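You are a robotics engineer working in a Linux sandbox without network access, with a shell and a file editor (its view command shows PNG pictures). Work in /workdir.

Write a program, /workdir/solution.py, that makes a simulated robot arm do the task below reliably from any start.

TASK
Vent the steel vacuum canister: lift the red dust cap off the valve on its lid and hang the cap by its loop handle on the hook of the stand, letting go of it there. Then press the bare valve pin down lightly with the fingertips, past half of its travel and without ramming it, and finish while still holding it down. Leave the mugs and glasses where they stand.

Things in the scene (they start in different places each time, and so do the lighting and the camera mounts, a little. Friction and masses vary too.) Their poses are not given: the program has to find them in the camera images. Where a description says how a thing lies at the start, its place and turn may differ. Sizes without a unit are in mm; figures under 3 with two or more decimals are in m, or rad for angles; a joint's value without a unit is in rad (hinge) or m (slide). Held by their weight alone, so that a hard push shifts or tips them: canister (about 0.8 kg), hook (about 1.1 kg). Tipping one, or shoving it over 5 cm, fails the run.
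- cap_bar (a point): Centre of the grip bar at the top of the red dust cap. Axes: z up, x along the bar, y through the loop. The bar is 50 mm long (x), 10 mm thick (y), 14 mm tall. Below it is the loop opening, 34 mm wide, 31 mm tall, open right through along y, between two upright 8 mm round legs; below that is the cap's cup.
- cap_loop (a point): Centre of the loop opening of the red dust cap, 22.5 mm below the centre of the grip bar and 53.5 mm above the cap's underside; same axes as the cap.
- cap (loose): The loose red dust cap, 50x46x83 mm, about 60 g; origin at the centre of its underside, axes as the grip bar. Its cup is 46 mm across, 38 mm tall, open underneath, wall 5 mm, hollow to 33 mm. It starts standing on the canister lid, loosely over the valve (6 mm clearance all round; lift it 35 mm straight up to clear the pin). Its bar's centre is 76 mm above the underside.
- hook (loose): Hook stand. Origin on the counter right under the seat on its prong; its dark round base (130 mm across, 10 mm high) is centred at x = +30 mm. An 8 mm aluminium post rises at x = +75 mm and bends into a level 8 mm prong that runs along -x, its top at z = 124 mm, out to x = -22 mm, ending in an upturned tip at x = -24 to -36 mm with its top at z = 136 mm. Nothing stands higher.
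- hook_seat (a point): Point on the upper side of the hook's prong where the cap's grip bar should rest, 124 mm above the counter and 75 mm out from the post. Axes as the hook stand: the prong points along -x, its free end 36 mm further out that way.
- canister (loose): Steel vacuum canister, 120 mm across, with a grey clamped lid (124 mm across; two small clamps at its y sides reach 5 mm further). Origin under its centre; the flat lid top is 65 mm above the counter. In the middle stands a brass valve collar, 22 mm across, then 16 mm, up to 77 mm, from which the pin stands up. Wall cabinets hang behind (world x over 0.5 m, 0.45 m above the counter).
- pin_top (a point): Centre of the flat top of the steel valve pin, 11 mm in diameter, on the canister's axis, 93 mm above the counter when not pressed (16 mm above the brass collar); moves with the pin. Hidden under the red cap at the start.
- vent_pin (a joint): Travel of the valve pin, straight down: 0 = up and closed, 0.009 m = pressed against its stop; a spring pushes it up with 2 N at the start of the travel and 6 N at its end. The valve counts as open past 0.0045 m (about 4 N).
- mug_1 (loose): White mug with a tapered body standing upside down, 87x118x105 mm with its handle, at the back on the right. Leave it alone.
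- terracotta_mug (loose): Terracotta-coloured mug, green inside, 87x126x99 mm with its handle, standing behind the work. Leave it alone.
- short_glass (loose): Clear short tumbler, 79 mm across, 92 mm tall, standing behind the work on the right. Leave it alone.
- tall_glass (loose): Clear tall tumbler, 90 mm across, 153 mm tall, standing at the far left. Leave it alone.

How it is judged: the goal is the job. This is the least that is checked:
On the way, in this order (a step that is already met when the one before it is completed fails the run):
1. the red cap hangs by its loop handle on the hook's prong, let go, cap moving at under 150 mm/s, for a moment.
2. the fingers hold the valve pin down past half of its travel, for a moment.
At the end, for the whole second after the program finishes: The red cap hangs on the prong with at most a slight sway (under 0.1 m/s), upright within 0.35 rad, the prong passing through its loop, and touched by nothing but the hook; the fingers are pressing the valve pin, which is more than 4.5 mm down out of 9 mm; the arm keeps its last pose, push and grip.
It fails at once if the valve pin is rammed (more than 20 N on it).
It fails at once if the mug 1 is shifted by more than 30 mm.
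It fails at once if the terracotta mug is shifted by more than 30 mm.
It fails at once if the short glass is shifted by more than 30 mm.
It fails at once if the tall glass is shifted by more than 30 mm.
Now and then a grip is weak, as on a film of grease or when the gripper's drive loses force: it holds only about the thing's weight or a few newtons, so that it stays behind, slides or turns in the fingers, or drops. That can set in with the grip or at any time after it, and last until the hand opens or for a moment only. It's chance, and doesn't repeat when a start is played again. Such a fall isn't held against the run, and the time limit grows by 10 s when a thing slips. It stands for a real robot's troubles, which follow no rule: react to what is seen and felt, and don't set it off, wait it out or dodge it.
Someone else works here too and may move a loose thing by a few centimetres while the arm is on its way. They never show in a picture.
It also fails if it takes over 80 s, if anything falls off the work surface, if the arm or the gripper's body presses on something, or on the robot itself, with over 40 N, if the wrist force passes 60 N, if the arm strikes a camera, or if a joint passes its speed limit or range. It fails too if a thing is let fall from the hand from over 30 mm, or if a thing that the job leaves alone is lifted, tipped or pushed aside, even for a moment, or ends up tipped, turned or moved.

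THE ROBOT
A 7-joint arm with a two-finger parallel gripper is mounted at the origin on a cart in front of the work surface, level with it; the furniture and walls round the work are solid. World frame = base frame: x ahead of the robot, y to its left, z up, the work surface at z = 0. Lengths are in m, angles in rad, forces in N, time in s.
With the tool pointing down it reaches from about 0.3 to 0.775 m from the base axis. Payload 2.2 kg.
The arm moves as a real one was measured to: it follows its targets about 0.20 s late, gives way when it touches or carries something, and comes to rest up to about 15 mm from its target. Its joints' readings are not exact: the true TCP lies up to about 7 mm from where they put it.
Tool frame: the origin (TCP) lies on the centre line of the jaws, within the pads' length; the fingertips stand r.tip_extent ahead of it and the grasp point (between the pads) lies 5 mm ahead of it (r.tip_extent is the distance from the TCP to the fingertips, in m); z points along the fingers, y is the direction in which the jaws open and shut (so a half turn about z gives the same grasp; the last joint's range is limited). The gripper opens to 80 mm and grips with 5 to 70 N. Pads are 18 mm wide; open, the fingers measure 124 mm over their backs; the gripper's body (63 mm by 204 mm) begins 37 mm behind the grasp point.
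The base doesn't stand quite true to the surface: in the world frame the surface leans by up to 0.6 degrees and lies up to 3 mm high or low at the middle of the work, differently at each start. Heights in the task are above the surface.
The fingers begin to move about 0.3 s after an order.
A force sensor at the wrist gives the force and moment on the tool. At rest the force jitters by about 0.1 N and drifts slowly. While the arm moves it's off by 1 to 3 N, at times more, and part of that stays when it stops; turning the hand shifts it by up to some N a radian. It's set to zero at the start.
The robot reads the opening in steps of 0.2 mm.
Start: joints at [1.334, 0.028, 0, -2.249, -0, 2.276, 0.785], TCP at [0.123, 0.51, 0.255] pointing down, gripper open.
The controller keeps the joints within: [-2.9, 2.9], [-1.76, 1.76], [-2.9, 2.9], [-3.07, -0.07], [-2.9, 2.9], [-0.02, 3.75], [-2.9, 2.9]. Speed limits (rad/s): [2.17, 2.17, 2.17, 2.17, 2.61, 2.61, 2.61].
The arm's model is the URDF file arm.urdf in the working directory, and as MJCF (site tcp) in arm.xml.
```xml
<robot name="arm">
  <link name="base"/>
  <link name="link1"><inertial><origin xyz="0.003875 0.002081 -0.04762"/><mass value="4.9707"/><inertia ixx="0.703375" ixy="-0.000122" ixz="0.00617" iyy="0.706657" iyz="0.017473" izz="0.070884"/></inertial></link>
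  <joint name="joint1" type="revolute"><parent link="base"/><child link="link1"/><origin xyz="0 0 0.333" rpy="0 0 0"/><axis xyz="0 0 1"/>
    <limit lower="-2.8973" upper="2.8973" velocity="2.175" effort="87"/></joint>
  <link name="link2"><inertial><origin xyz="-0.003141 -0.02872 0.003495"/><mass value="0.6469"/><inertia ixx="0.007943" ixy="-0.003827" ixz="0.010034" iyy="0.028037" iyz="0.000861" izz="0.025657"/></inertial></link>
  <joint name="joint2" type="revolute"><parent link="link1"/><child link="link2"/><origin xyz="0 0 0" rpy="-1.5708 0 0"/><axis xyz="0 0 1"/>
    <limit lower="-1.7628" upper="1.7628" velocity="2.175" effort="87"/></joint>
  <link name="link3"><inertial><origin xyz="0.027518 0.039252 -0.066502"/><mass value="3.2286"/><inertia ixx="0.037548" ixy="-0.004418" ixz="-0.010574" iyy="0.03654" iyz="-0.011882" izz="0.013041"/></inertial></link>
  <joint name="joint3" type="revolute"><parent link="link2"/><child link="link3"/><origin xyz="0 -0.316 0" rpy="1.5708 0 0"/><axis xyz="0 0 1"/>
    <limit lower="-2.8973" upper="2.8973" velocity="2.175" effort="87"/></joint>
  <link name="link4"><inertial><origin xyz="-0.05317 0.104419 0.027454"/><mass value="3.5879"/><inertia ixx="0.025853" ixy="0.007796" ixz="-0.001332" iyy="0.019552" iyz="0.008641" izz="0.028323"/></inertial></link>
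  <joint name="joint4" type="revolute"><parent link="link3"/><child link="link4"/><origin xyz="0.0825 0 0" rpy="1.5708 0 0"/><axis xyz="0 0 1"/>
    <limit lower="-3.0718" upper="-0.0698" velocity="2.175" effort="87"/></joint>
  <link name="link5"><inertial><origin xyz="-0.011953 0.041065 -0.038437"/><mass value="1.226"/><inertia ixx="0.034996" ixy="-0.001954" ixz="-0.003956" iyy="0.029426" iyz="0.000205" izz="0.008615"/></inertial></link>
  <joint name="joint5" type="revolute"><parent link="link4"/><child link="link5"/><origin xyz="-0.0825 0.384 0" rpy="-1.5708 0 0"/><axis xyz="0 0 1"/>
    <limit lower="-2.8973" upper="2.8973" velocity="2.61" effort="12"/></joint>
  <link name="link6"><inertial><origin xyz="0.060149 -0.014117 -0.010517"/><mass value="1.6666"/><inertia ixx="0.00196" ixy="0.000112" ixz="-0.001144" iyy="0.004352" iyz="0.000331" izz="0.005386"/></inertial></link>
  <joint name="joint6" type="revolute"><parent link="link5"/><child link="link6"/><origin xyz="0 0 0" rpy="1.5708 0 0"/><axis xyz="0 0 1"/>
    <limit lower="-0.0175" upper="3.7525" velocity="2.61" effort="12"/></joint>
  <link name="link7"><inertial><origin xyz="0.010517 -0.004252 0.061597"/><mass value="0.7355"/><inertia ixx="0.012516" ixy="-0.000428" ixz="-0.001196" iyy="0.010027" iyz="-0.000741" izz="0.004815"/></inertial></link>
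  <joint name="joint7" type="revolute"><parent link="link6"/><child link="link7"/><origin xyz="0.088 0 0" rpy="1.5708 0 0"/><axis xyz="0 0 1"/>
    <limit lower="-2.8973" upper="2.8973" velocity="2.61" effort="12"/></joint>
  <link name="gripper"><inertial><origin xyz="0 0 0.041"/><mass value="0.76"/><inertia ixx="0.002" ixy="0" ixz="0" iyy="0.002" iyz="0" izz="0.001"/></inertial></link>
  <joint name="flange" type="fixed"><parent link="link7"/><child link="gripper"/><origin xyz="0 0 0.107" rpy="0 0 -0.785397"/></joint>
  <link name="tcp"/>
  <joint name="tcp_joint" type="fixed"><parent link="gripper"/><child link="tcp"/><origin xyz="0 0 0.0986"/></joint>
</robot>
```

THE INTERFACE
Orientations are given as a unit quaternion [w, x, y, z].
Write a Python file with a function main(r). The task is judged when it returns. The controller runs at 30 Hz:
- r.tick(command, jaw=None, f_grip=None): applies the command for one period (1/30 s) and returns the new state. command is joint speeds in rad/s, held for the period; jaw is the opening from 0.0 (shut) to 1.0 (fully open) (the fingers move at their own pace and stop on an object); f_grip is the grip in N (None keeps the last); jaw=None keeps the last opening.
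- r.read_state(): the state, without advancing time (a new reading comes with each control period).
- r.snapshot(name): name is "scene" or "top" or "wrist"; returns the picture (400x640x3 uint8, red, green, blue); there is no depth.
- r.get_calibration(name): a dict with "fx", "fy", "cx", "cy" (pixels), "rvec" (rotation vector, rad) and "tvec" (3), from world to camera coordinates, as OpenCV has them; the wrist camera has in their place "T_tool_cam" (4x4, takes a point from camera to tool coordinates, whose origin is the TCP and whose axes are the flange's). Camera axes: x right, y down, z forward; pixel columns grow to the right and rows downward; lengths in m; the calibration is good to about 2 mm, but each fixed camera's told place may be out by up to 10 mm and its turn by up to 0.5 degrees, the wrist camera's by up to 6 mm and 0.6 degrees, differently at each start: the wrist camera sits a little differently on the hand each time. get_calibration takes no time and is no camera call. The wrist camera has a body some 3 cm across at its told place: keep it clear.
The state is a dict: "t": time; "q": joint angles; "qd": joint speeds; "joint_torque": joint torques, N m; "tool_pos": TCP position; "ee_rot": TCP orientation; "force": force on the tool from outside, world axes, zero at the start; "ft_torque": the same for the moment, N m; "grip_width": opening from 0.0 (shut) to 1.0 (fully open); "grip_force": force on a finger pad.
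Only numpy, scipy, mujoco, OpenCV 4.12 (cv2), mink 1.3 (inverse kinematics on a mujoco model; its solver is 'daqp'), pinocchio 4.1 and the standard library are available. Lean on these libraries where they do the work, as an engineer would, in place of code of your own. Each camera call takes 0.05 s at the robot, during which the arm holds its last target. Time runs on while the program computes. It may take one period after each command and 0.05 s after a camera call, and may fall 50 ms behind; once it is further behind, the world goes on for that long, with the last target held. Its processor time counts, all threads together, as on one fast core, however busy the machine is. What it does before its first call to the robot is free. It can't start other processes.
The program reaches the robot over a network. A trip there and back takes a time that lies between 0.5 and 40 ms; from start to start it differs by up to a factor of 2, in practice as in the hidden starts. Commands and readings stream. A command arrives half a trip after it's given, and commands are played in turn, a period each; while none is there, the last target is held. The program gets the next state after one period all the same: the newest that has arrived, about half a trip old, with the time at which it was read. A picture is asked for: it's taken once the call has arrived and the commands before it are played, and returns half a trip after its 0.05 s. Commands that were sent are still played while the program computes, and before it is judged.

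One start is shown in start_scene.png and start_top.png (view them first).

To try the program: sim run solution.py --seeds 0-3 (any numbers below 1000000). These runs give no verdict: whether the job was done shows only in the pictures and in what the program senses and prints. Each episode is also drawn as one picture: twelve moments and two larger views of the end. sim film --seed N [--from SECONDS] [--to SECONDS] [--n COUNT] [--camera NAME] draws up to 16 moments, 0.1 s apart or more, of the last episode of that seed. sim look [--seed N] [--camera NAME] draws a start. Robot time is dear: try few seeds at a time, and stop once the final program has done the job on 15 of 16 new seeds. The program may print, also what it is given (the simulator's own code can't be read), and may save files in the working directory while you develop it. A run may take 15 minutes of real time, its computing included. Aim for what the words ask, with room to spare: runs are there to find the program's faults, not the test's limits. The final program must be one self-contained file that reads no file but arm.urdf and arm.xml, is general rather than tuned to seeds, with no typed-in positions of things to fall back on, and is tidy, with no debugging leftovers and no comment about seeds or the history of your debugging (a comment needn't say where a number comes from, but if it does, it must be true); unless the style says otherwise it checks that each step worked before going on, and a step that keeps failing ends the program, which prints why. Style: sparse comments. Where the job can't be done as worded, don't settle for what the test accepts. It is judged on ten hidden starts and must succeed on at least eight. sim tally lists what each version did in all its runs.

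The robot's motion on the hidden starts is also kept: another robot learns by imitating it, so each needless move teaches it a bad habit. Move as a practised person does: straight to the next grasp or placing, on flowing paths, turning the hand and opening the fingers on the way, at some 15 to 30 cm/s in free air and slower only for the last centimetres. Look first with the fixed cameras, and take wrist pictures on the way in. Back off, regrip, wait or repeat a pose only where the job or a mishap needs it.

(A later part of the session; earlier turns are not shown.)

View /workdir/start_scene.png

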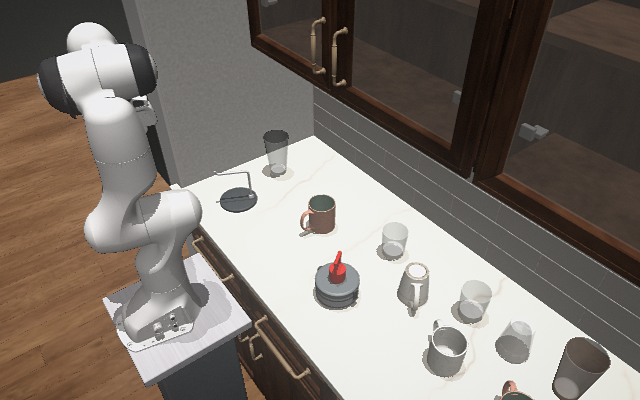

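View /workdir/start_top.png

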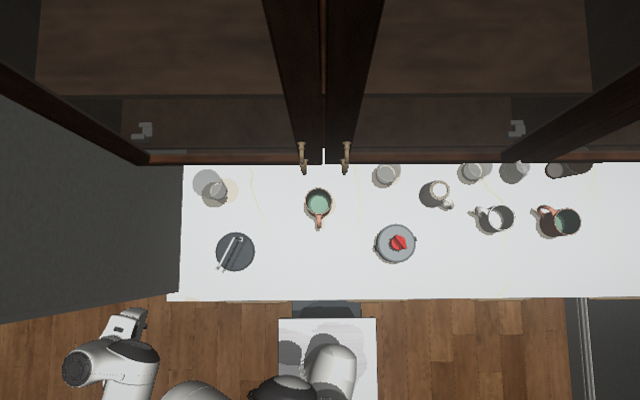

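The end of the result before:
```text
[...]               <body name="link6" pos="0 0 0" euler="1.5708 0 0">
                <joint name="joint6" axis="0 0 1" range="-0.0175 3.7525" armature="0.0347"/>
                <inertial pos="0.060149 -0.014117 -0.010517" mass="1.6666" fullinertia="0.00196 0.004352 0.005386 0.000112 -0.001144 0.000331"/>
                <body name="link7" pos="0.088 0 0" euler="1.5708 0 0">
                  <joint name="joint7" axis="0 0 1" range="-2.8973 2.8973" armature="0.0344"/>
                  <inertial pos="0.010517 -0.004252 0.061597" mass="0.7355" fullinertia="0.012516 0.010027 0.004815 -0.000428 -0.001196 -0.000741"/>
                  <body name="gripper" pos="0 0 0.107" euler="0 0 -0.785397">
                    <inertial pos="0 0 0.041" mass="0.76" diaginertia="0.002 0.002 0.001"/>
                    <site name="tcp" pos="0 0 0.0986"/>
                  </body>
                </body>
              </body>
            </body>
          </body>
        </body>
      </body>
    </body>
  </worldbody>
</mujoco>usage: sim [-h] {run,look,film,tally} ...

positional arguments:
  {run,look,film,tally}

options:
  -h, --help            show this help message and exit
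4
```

```bash
cd /workdir; for c in run look film tally; do sim $c --help; done; mkdir -p d; cat > probe.py <<'E'
import numpy as np, pickle, cv2, os, time
def main(r):
    s=r.read_state()
    D={'s':s,'tip':r.tip_extent}
    for n in ('scene','top','wrist'):
        D[n]=r.snapshot(n); D['c'+n]=r.get_calibration(n)
        print(n,D['c'+n])
    print(s,r.tip_extent,[a for a in dir(r) if not a.startswith('_')])
    k=0
    pickle.dump(D,open('d/p%d.pkl'%(time.time()*1000),'wb'))
E
sim run probe.py --seeds 0-5; ls d pics
```

```text
usage: sim run [-h] [--seeds SEEDS] [--film] program

positional arguments:
  program

options:
  -h, --help     show this help message and exit
  --seeds SEEDS
  --film
usage: sim look [-h] [--seed SEED] [--camera CAMERA]

options:
  -h, --help       show this help message and exit
  --seed SEED
  --camera CAMERA
usage: sim film [-h] [--seed SEED] [--from START] [--to STOP] [--n N]
                [--camera CAMERA]

options:
  -h, --help       show this help message and exit
  --seed SEED
  --from START
  --to STOP
  --n N
  --camera CAMERA
usage: sim tally [-h] [program]

positional arguments:
  program

options:
  -h, --help  show this help message and exit
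seed 0: ran (1.46 s)
  peaks (forces smoothed over 0.04 s; joint_speed as a share of its limit): {'wrist_N': 0.02, 'joint_speed': 0.0}
  printed:
    scene {'fx': 479.84622785235456, 'fy': 479.84622785235456, 'cx': 324.35129506745045, 'cy': 204.53699387056386, 'rvec': array([ 2.17551314, -0.77066954,  0.30777374]), 'tvec': array([-0.38646198,  0.27968872,  1.32868292])}
    top {'fx': 428.0831159490949, 'fy': 428.0831159490949, 'cx': 328.22525885981423, 'cy': 206.84857881725333, 'rvec': array([ 2.15220615, -2.15318014,  0.13533342]), 'tvec': array([0.01071638, 0.52059094, 1.35894141])}
    wrist {'fx': 390.4619685516537, 'fy': 390.4619685516537, 'cx': 312.7736894498367, 'cy': 200.25015735558057, 'T_tool_cam': array([[ 1.35230334e-04, -9.23434593e-01, -3.83755826e-01,
             8.45753663e-02],
           [ 9.99999761e-01, -1.35128482e-04,  6.77547019e-04,
             9.25314815e-04],
           [-6.77526697e-04, -3.83755826e-01,  9.23434354e-01,
            -7.87375954e-02],
           [ 0.00000000e+00,  0.00000000e+00,  0.00000000e+00,
             1.00000000e+00]])}
    {'t': 0.0, 'q': array([ 1.33387167e+00,  2.88167599e-02,  1.30737705e-04, -2.24897149e+00,
           -2.37248008e-07,  2.27595119e+00,  7.85454046e-01]), 'qd': array([-8.46587666e-04,  7.95707330e-05, -7.13127506e-04,  1.55786798e-04,
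            4.81230597e-04,  1.22046457e-03,  9.64307193e-05]), 'joint_torque': array([-5.64099451e-02, -2.94344662e+01, -5.60299677e-03,  2.09719159e+01,
            4.75808253e-01,  2.31383600e+00,  4.60160840e-02]), 'tool_pos': array([0.1230978 , 0.51010029, 0.25402972]), 'ee_rot': array([ 5.66844139e-04,  7.85697629e-01,  6.18610049e-01, -7.22763831e-04]), 'force': array([0., 0., 0.]), 'ft_torque': array([-0.00378815, -0.00245031, -0.00569797]), 'grip_force': 0.0, 'grip_width': 0.9987577639751553} 0.0136 ['IKError', 'get_calibration', 'read_state', 'snapshot', 'tick', 'tip_extent']
seed 1: ran (1.46 s)
  peaks (forces smoothed over 0.04 s; joint_speed as a share of its limit): {'wrist_N': 0.02, 'joint_speed': 0.0}
  printed:
    scene {'fx': 479.84622785235456, 'fy': 479.84622785235456, 'cx': 324.35129506745045, 'cy': 204.53699387056386, 'rvec': array([ 2.18961547, -0.7500813 ,  0.32644995]), 'tvec': array([-0.40727556,  0.29477261,  1.30374204])}
    top {'fx': 428.0831159490949, 'fy': 428.0831159490949, 'cx': 328.22525885981423, 'cy': 206.84857881725333, 'rvec': array([ 2.15267101, -2.19378959,  0.10953616]), 'tvec': array([0.00744168, 0.48159328, 1.36527709])}
    wrist {'fx': 390.4619685516537, 'fy': 390.4619685516537, 'cx': 312.7736894498367, 'cy': 200.25015735558057, 'T_tool_cam': array([[ 1.35230334e-04, -9.23434593e-01, -3.83755826e-01,
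             8.45753732e-02],
           [ 9.99999761e-01, -1.35128482e-04,  6.77547019e-04,
             9.26183381e-04],
           [-6.77526697e-04, -3.83755826e-01,  9.23434354e-01,
            -7.87382725e-02],
           [ 0.00000000e+00,  0.00000000e+00,  0.00000000e+00,
             1.00000000e+00]])}
    {'t': 0.0, 'q': array([ 1.33390602e+00,  2.88618930e-02,  1.06530869e-04, -2.24900240e+00,
            9.89449460e-06,  2.27604422e+00,  7.85385631e-01]), 'qd': array([-7.65159485e-04, -4.03591777e-05,  8.22299676e-04, -1.31324673e-04,
           -2.53320690e-05,  4.44142192e-04,  4.61014353e-04]), 'joint_torque': array([ -0.25528673, -29.24430152,  -0.19329379,  21.07499375,
             0.49667043,   2.33464644,   0.0459382 ]), 'tool_pos': array([0.1230925 , 0.51010512, 0.2540008 ]), 'ee_rot': array([ 5.58812838e-04,  7.85675365e-01,  6.18638337e-01, -7.18277832e-04]), 'force': array([0., 0., 0.]), 'ft_torque': array([ 0.00562282, -0.01286475,  0.00380617]), 'grip_force': 0.0, 'grip_width': 0.9987577639751553} 0.0136 ['IKError', 'get_calibration', 'read_state', 'snapshot', 'tick', 'tip_extent']
seed 2: ran (1.46 s)
  peaks (forces smoothed over 0.04 s; joint_speed as a share of its limit): {'wrist_N': 0.03, 'joint_speed': 0.0}
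  printed:
    scene {'fx': 479.84622785235456, 'fy': 479.84622785235456, 'cx': 324.35129506745045, 'cy': 204.53699387056386, 'rvec': array([ 2.18912921, -0.73704645,  0.33305615]), 'tvec': array([-0.39728382,  0.26488277,  1.32767148])}
    top {'fx': 428.0831159490949, 'fy': 428.0831159490949, 'cx': 328.22525885981423, 'cy': 206.84857881725333, 'rvec': array([ 2.1152247 , -2.18139823,  0.12569676]), 'tvec': array([0.01503892, 0.50552322, 1.38305608])}
    wrist {'fx': 390.4619685516537, 'fy': 390.4619685516537, 'cx': 312.7736894498367, 'cy': 200.25015735558057, 'T_tool_cam': array([[ 1.35230334e-04, -9.23434593e-01, -3.83755826e-01,
             8.45750897e-02],
           [ 9.99999761e-01, -1.35128482e-04,  6.77547019e-04,
             9.26936913e-04],
           [-6.77526697e-04, -3.83755826e-01,  9.23434354e-01,
            -7.87389661e-02],
           [ 0.00000000e+00,  0.00000000e+00,  0.00000000e+00,
             1.00000000e+00]])}
    {'t': 0.0, 'q': array([ 1.33395229e+00,  2.88464162e-02,  9.77492252e-05, -2.24897534e+00,
           -2.82671105e-05,  2.27606942e+00,  7.85408298e-01]), 'qd': array([ 5.71404605e-04,  4.79663679e-04,  4.75206038e-04, -2.62689960e-04,
            6.66823392e-04, -2.81384139e-04, -2.55946198e-05]), 'joint_torque': array([-7.99240428e-03, -2.94719488e+01,  2.40749348e-02,  2.09527066e+01,
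            4.79425978e-01,  2.31181409e+00,  2.68664182e-02]), 'tool_pos': array([0.12308108, 0.51012539, 0.25402285]), 'ee_rot': array([ 5.49387447e-04,  7.85663144e-01,  6.18653907e-01, -6.82590907e-04]), 'force': array([0., 0., 0.]), 'ft_torque': array([ 0.00141609,  0.00738782, -0.00402368]), 'grip_force': 0.0, 'grip_width': 0.9987577639751553} 0.0136 ['IKError', 'get_calibration', 'read_state', 'snapshot', 'tick', 'tip_extent']
seed 3: ran (1.46 s)
  peaks (forces smoothed over 0.04 s; joint_speed as a share of its limit): {'wrist_N': 0.04, 'joint_speed': 0.0}
  printed:
    scene {'fx': 479.84622785235456, 'fy': 479.84622785235456, 'cx': 324.35129506745045, 'cy': 204.53699387056386, 'rvec': array([ 2.2034051 , -0.6891936 ,  0.35308766]), 'tvec': array([-0.39702876,  0.26394188,  1.31701227])}
    top {'fx': 428.0831159490949, 'fy': 428.0831159490949, 'cx': 328.22525885981423, 'cy': 206.84857881725333, 'rvec': array([ 2.14266269, -2.16972278,  0.12800911]), 'tvec': array([9.49987553e-04, 4.98048703e-01, 1.37719855e+00])}
    wrist {'fx': 390.4619685516537, 'fy': 390.4619685516537, 'cx': 312.7736894498367, 'cy': 200.25015735558057, 'T_tool_cam': array([[ 1.35230334e-04, -9.23434593e-01, -3.83755826e-01,
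             8.45750307e-02],
           [ 9.99999761e-01, -1.35128482e-04,  6.77547019e-04,
             9.25759032e-04],
           [-6.77526697e-04, -3.83755826e-01,  9.23434354e-01,
            -7.87380761e-02],
           [ 0.00000000e+00,  0.00000000e+00,  0.00000000e+00,
             1.00000000e+00]])}
    {'t': 0.0, 'q': array([ 1.33391718e+00,  2.88457597e-02,  1.60541665e-05, -2.24897741e+00,
            5.61313407e-05,  2.27602530e+00,  7.85419495e-01]), 'qd': array([ 1.67401444e-04,  3.98911855e-04, -7.99464088e-05, -1.51706069e-04,
            2.88248028e-05,  1.34543345e-04,  1.40887727e-04]), 'joint_torque': array([  0.2743342 , -29.41956446,   0.29290338,  20.95794602,
             0.47709723,   2.32564055,   0.04843107]), 'tool_pos': array([0.12313036, 0.51010338, 0.25401843]), 'ee_rot': array([ 5.39135394e-04,  7.85719651e-01,  6.18582106e-01, -7.19643845e-04]), 'force': array([0., 0., 0.]), 'ft_torque': array([-0.00374223, -0.00520237, -0.00795533]), 'grip_force': 0.0, 'grip_width': 0.9987577639751553} 0.0136 ['IKError', 'get_calibration', 'read_state', 'snapshot', 'tick', 'tip_extent']
seed 4: ran (1.46 s)
  peaks (forces smoothed over 0.04 s; joint_speed as a share of its limit): {'wrist_N': 0.03, 'joint_speed': 0.0}
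  printed:
    scene {'fx': 479.84622785235456, 'fy': 479.84622785235456, 'cx': 324.35129506745045, 'cy': 204.53699387056386, 'rvec': array([ 2.21869728, -0.75173804,  0.32450423]), 'tvec': array([-0.40082946,  0.27606058,  1.32941768])}
    top {'fx': 428.0831159490949, 'fy': 428.0831159490949, 'cx': 328.22525885981423, 'cy': 206.84857881725333, 'rvec': array([ 2.12211299, -2.19763514,  0.14501751]), 'tvec': array([0.00777521, 0.5198955 , 1.34852307])}
    wrist {'fx': 390.4619685516537, 'fy': 390.4619685516537, 'cx': 312.7736894498367, 'cy': 200.25015735558057, 'T_tool_cam': array([[ 1.35230334e-04, -9.23434593e-01, -3.83755826e-01,
             8.45756028e-02],
           [ 9.99999761e-01, -1.35128482e-04,  6.77547019e-04,
             9.26322661e-04],
           [-6.77526697e-04, -3.83755826e-01,  9.23434354e-01,
            -7.87382902e-02],
           [ 0.00000000e+00,  0.00000000e+00,  0.00000000e+00,
             1.00000000e+00]])}
    {'t': 0.0, 'q': array([ 1.33391430e+00,  2.88647500e-02,  1.12650232e-04, -2.24894727e+00,
            1.67863818e-05,  2.27602387e+00,  7.85344455e-01]), 'qd': array([-2.90286819e-04, -4.39391508e-04, -2.54287976e-04,  5.00228912e-04,
            4.20109905e-04, -2.87441841e-04,  6.65015971e-05]), 'joint_torque': array([-1.74527844e-01, -2.92618501e+01, -1.41547180e-01,  2.10640244e+01,
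            4.76801795e-01,  2.35345619e+00,  2.27078149e-02]), 'tool_pos': array([0.12308852, 0.5101238 , 0.2540214 ]), 'ee_rot': array([ 5.46798151e-04,  7.85659572e-01,  6.18658418e-01, -7.07419688e-04]), 'force': array([0., 0., 0.]), 'ft_torque': array([ 0.01477638, -0.01061301,  0.01586814]), 'grip_force': 0.0, 'grip_width': 0.9987577639751553} 0.0136 ['IKError', 'get_calibration', 'read_state', 'snapshot', 'tick', 'tip_extent']
seed 5: ran (1.46 s)
  peaks (forces smoothed over 0.04 s; joint_speed as a share of its limit): {'wrist_N': 0.03, 'joint_speed': 0.0}
  printed:
    scene {'fx': 479.84622785235456, 'fy': 479.84622785235456, 'cx': 324.35129506745045, 'cy': 204.53699387056386, 'rvec': array([ 2.16558022, -0.76466894,  0.33257591]), 'tvec': array([-0.39788676,  0.3078652 ,  1.29432082])}
    top {'fx': 428.0831159490949, 'fy': 428.0831159490949, 'cx': 328.22525885981423, 'cy': 206.84857881725333, 'rvec': array([ 2.12254658, -2.17181886,  0.142321  ]), 'tvec': array([0.00596087, 0.50807082, 1.37274271])}
    wrist {'fx': 390.4619685516537, 'fy': 390.4619685516537, 'cx': 312.7736894498367, 'cy': 200.25015735558057, 'T_tool_cam': array([[ 1.35230334e-04, -9.23434593e-01, -3.83755826e-01,
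             8.45750113e-02],
           [ 9.99999761e-01, -1.35128482e-04,  6.77547019e-04,
             9.26360691e-04],
           [-6.77526697e-04, -3.83755826e-01,  9.23434354e-01,
            -7.87385520e-02],
           [ 0.00000000e+00,  0.00000000e+00,  0.00000000e+00,
             1.00000000e+00]])}
    {'t': 0.0, 'q': array([ 1.33392182e+00,  2.88074833e-02,  8.85685890e-05, -2.24903271e+00,
            2.32928724e-05,  2.27597681e+00,  7.85334256e-01]), 'qd': array([-0.00039607, -0.00084923,  0.00021574, -0.00046432,  0.00021563,
           -0.00094274, -0.00045854]), 'joint_torque': array([-6.10031571e-02, -2.95153608e+01, -2.24217814e-02,  2.09159576e+01,
            4.67954941e-01,  2.30535618e+00,  5.33663128e-02]), 'tool_pos': array([0.12308731, 0.51008429, 0.25401032]), 'ee_rot': array([ 5.68389936e-04,  7.85662814e-01,  6.18654244e-01, -7.38298434e-04]), 'force': array([0., 0., 0.]), 'ft_torque': array([-0.00124877,  0.00334257,  0.00535818]), 'grip_force': 0.0, 'grip_width': 0.9987577639751553} 0.0136 ['IKError', 'get_calibration', 'read_state', 'snapshot', 'tick', 'tip_extent']
6 run
d:
p1799213362895.pkl
p1799213362916.pkl
p1799213362921.pkl
p1799213363049.pkl
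p1799213368124.pkl
p1799213368192.pkl

pics:
```

```bash
cd /workdir; cat > v.py <<'E'
import pickle,glob,cv2,numpy as np
rows=[]
for f in sorted(glob.glob('d/p*.pkl')):
    D=pickle.load(open(f,'rb'))
    a=cv2.resize(D['top'][140:320,150:500],None,fx=2,fy=2,interpolation=cv2.INTER_CUBIC)
    b=cv2.resize(D['scene'][140:320,150:450],None,fx=2,fy=2,interpolation=cv2.INTER_CUBIC)
    c=cv2.resize(D['wrist'],(576,360))
    rows.append(np.hstack([a,b,c]))
cv2.imwrite('a.png',np.vstack(rows[:3])[...,::-1]);cv2.imwrite('b.png',np.vstack(rows[3:])[...,::-1])
for n in('scene','top'):
    c=D['c'+n];R=cv2.Rodrigues(c['rvec'])[0];print(-R.T@c['tvec'])
E
python v.py
```

View /workdir/a.png

View /workdir/b.png

```text
[-0.15636601 -0.86901522  1.10661072]
[0.34667193 0.00394457 1.40309275]
```

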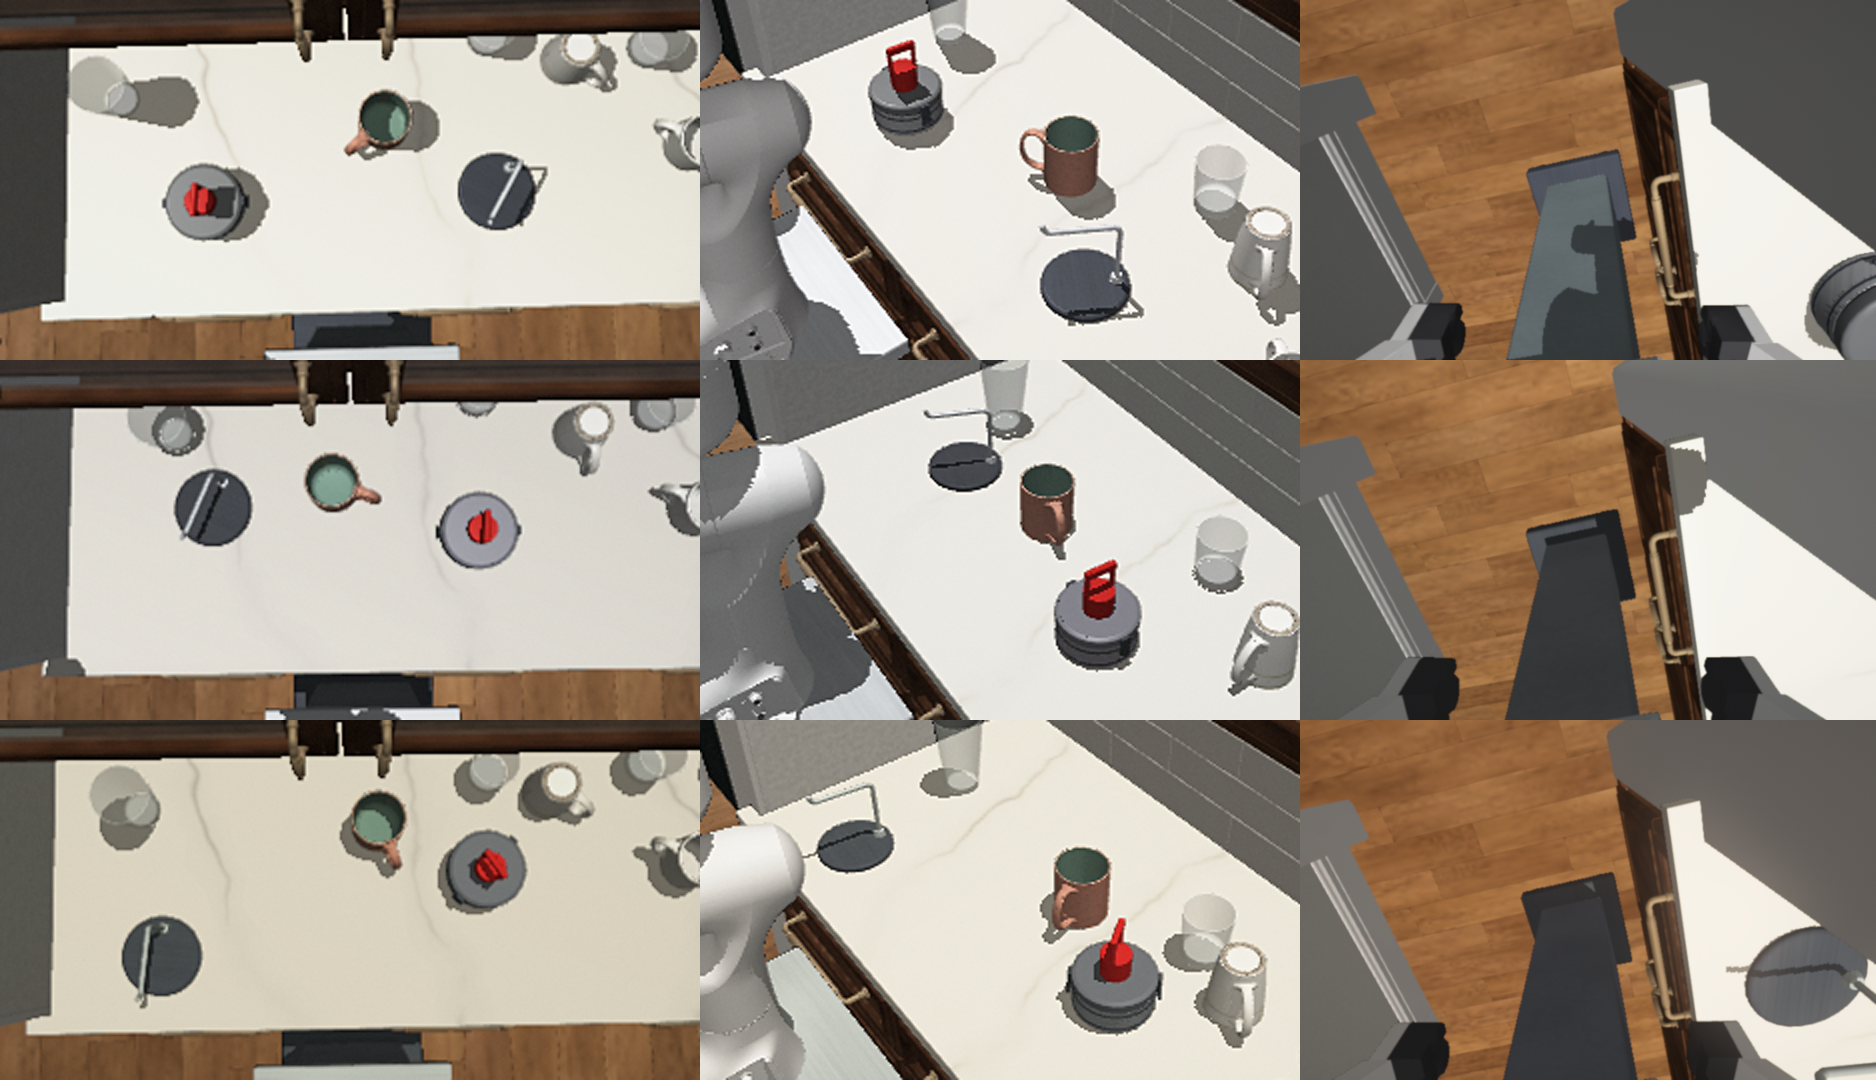

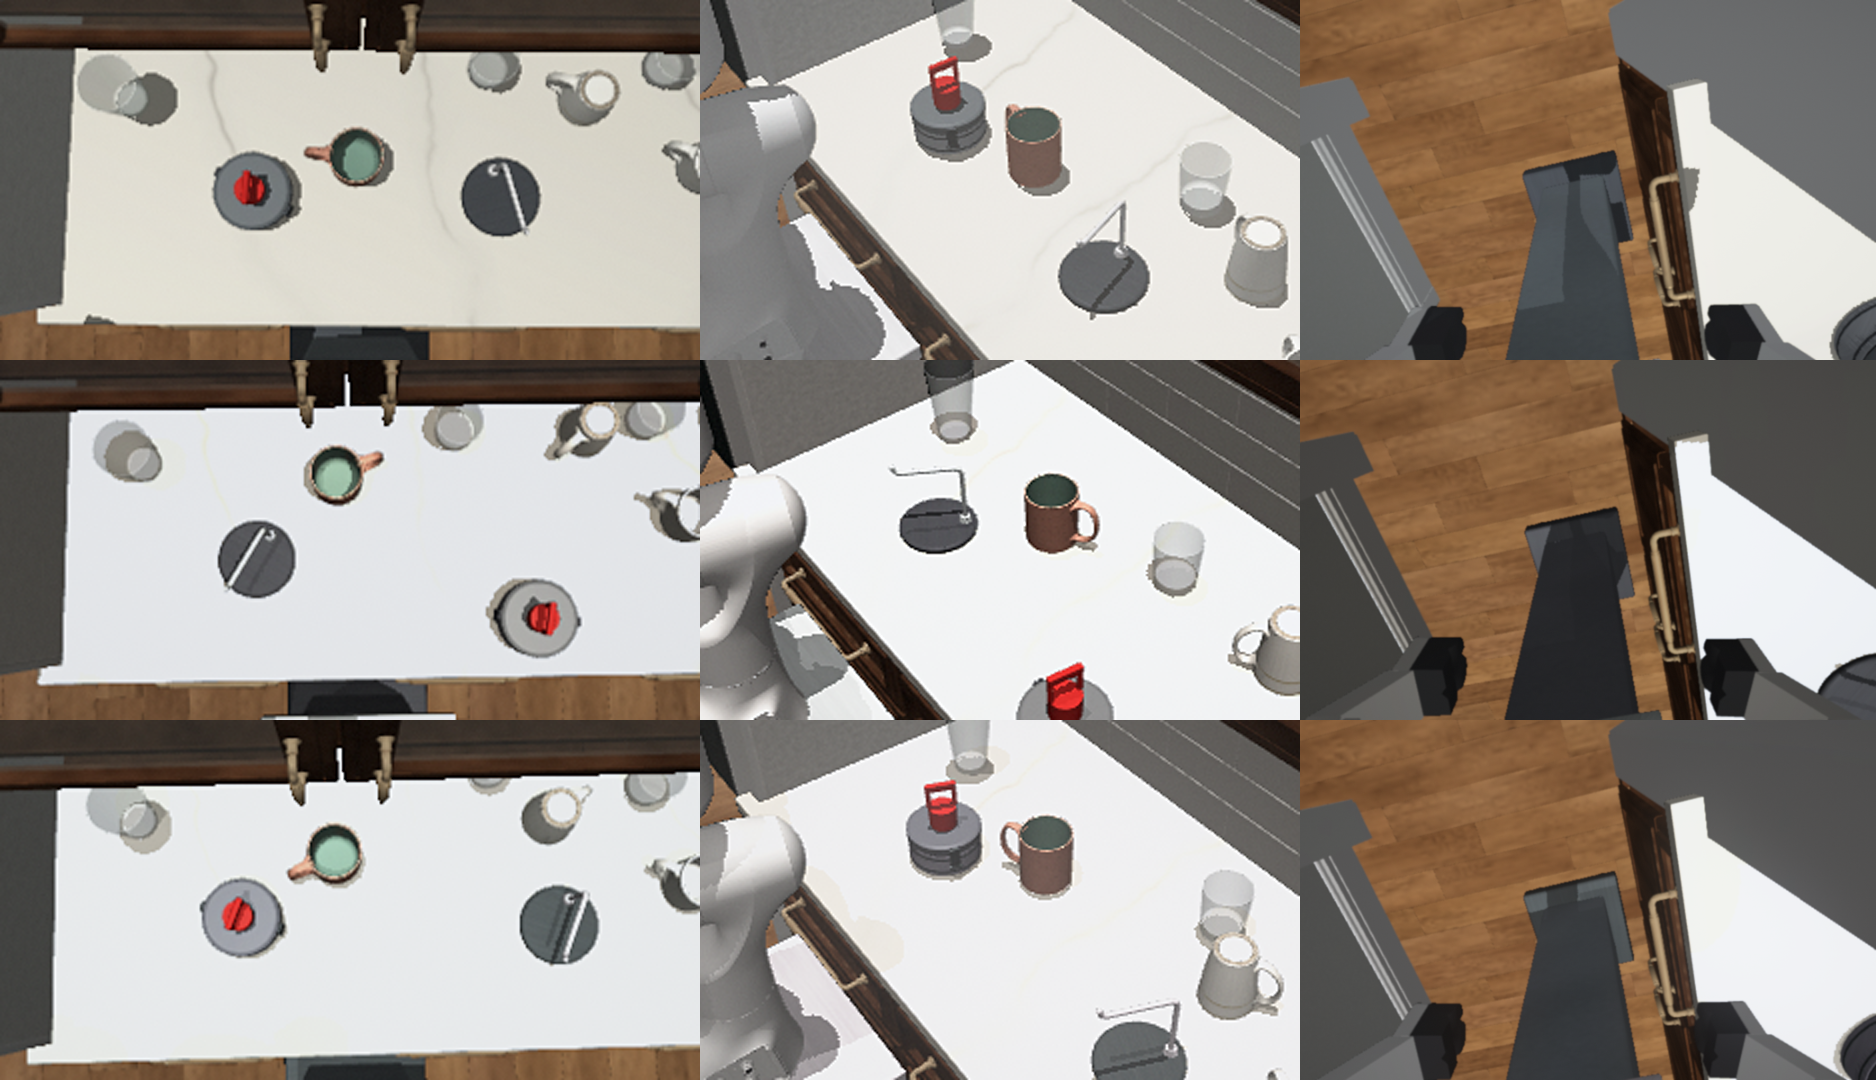

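```bash
cd /workdir; sed -i "/print/d" probe.py; sim run probe.py --seeds 6-19 | grep -c ran; cat > v.py <<'E'
import pickle,glob,cv2,numpy as np
def plane(c,uv,z):
    R=cv2.Rodrigues(c['rvec'])[0];o=-R.T@c['tvec']
    d=R.T@np.array([(uv[0]-c['cx'])/c['fx'],(uv[1]-c['cy'])/c['fy'],1]);return o+d*(z-o[2])/d[2]
def rect(D,n,z,res=0.003):
    c=D['c'+n];X,Y=np.meshgrid(np.arange(.75,.15,-res),np.arange(.6,-.6,-res),indexing='ij')
    P=np.stack([X,Y,0*X+z],-1).reshape(-1,3)
    uv=cv2.projectPoints(P,c['rvec'],c['tvec'],np.array([[c['fx'],0,c['cx']],[0,c['fy'],c['cy']],[0,0,1]]),None)[0].reshape(*X.shape,2).astype('f4')
    im=cv2.remap(D[n],uv,None,cv2.INTER_LINEAR)
    for x in np.arange(.2,.75,.1): im[int(round((.75-x)/res)),::4]=(0,0,255)
    for y in np.arange(-.5,.6,.1): im[::4,int(round((.6-y)/res))]=(0,0,255)
    return im[:200,:400]
Ds=[pickle.load(open(f,'rb')) for f in sorted(glob.glob('d/p*.pkl'))]
ims=[rect(D,'top',0.03) for D in Ds]
cv2.imwrite('a.png',np.vstack([np.hstack(ims[i:i+4]) for i in range(0,20,4)])[...,::-1])
D=Ds[0]
cv2.imwrite('b.png',cv2.resize(np.vstack([np.hstack([D['scene'],D['top']]),np.hstack([D['wrist'],Ds[2]['wrist']])]),None,fx=1.5,fy=1.5)[...,::-1])
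E
python v.py; python -c "
import mujoco,os
os.environ['MUJOCO_GL']='osmesa'
m=mujoco.MjModel.from_xml_path('arm.xml');r=mujoco.Renderer(m)" 2>&1 | tail -1
```

View /workdir/a.png

View /workdir/b.png

```text
14
AttributeError: module 'mujoco.rendering.classic.gl_context' has no attribute 'GLContext'
```

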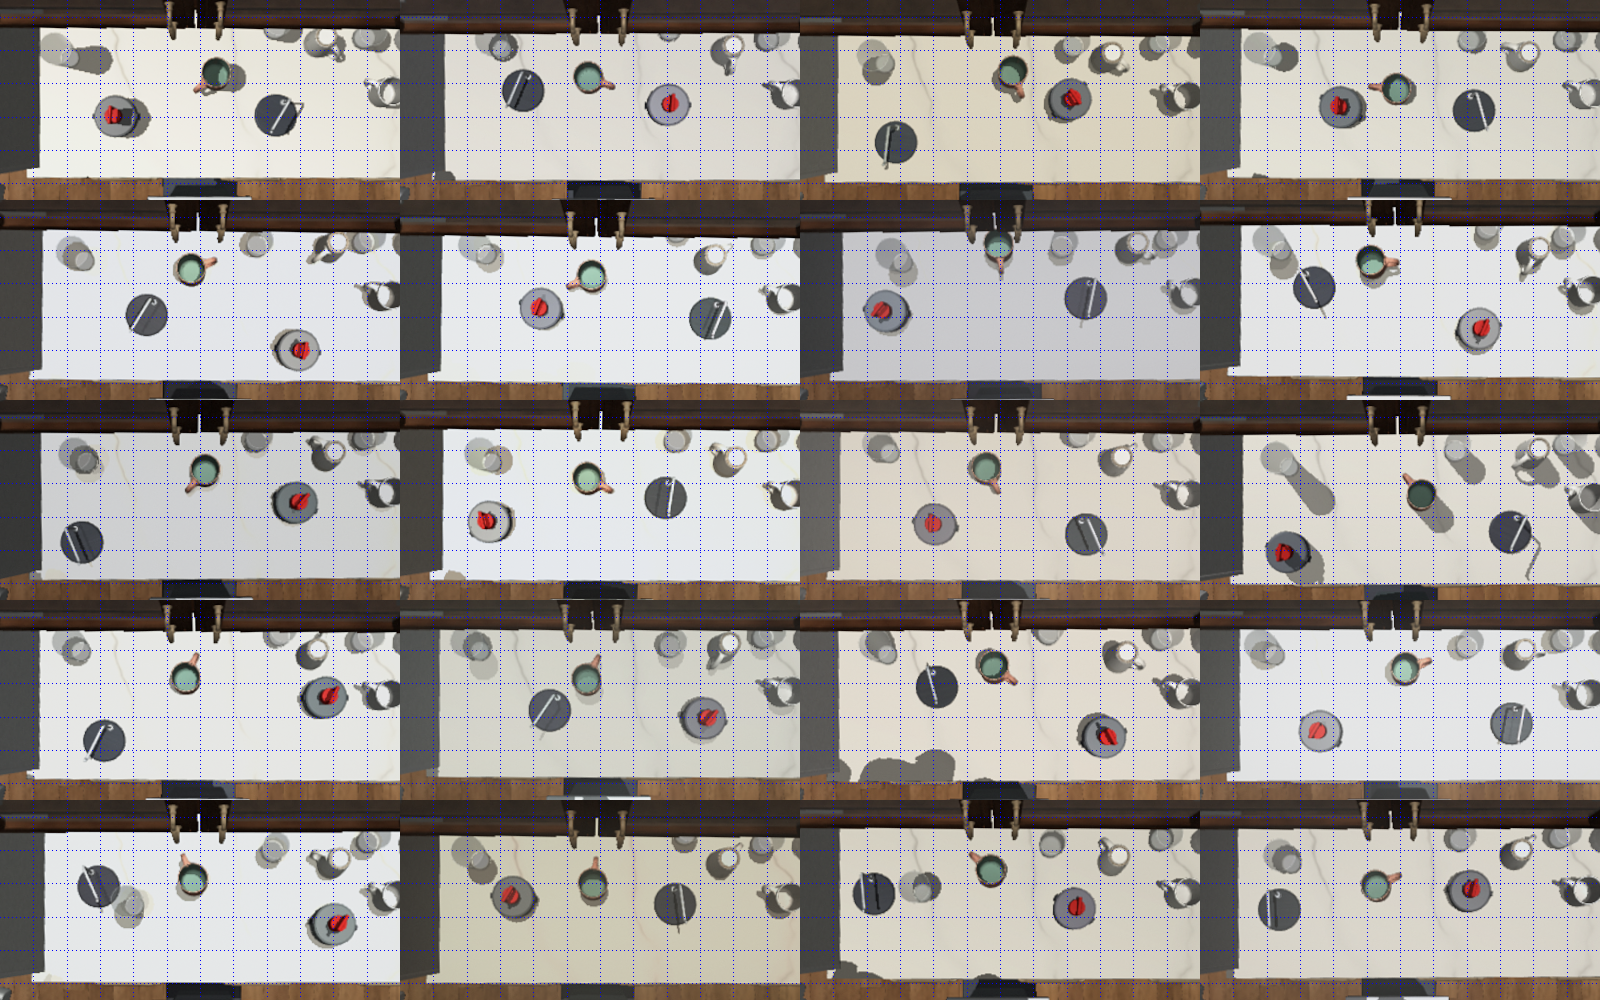

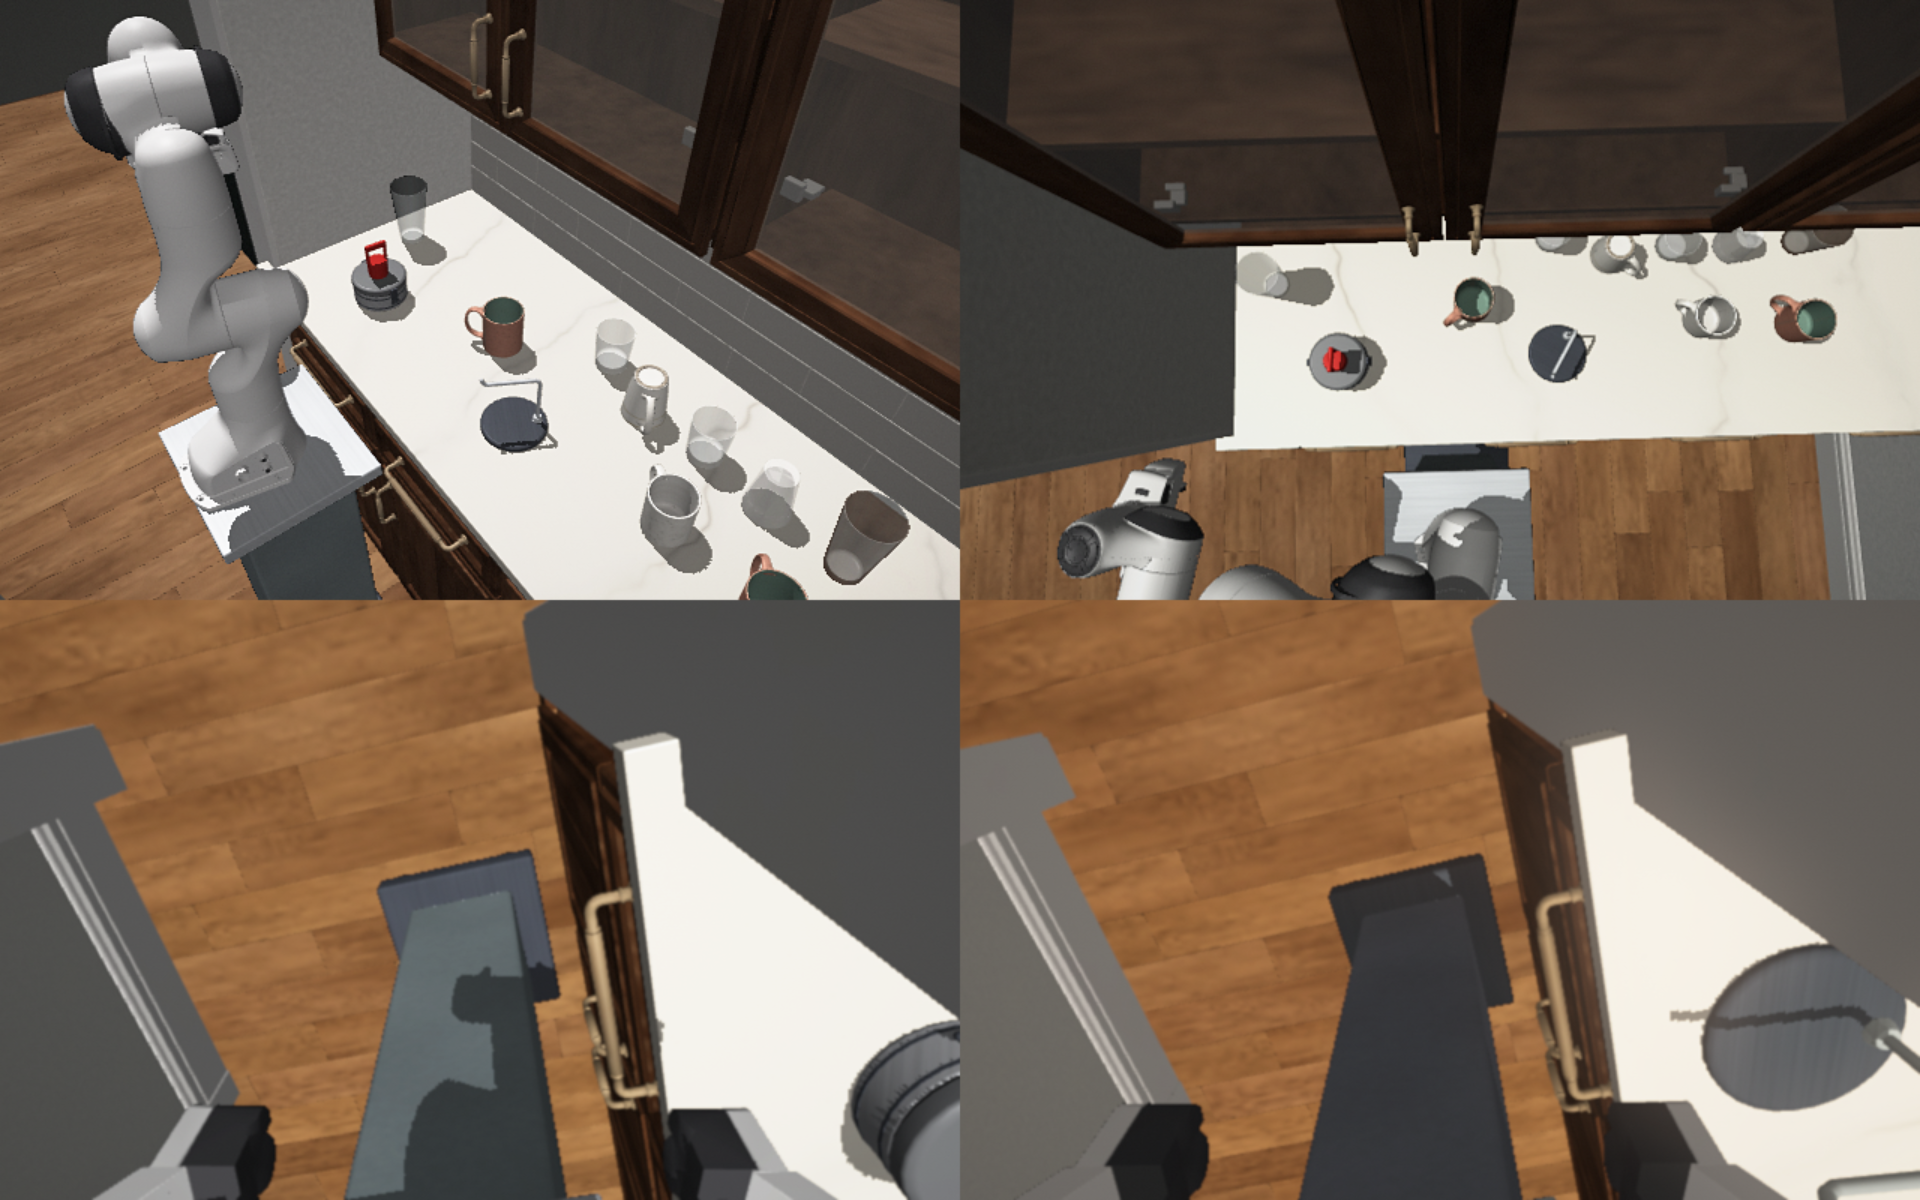

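```bash
cd /workdir; cat > v2.py <<'E'
import pickle,glob,cv2,numpy as np
Ds=[pickle.load(open(f,'rb')) for f in sorted(glob.glob('d/p*.pkl'))]
up=lambda a,k:cv2.resize(a,None,fx=k,fy=k,interpolation=cv2.INTER_CUBIC)
t=[np.vstack([up(Ds[i]['top'][150:270,170:290],3),up(Ds[i]['scene'][110:240,215:335],3)]) for i in (16,18,17,7,11)]
cv2.imwrite('a.png',np.hstack(t)[...,::-1])
t=[up(Ds[i]['wrist'][320:400,60:580],3) for i in (0,1,2,4,7)]
cv2.imwrite('b.png',np.vstack(t)[...,::-1])
E
python v2.py
```

View /workdir/a.png

View /workdir/b.png

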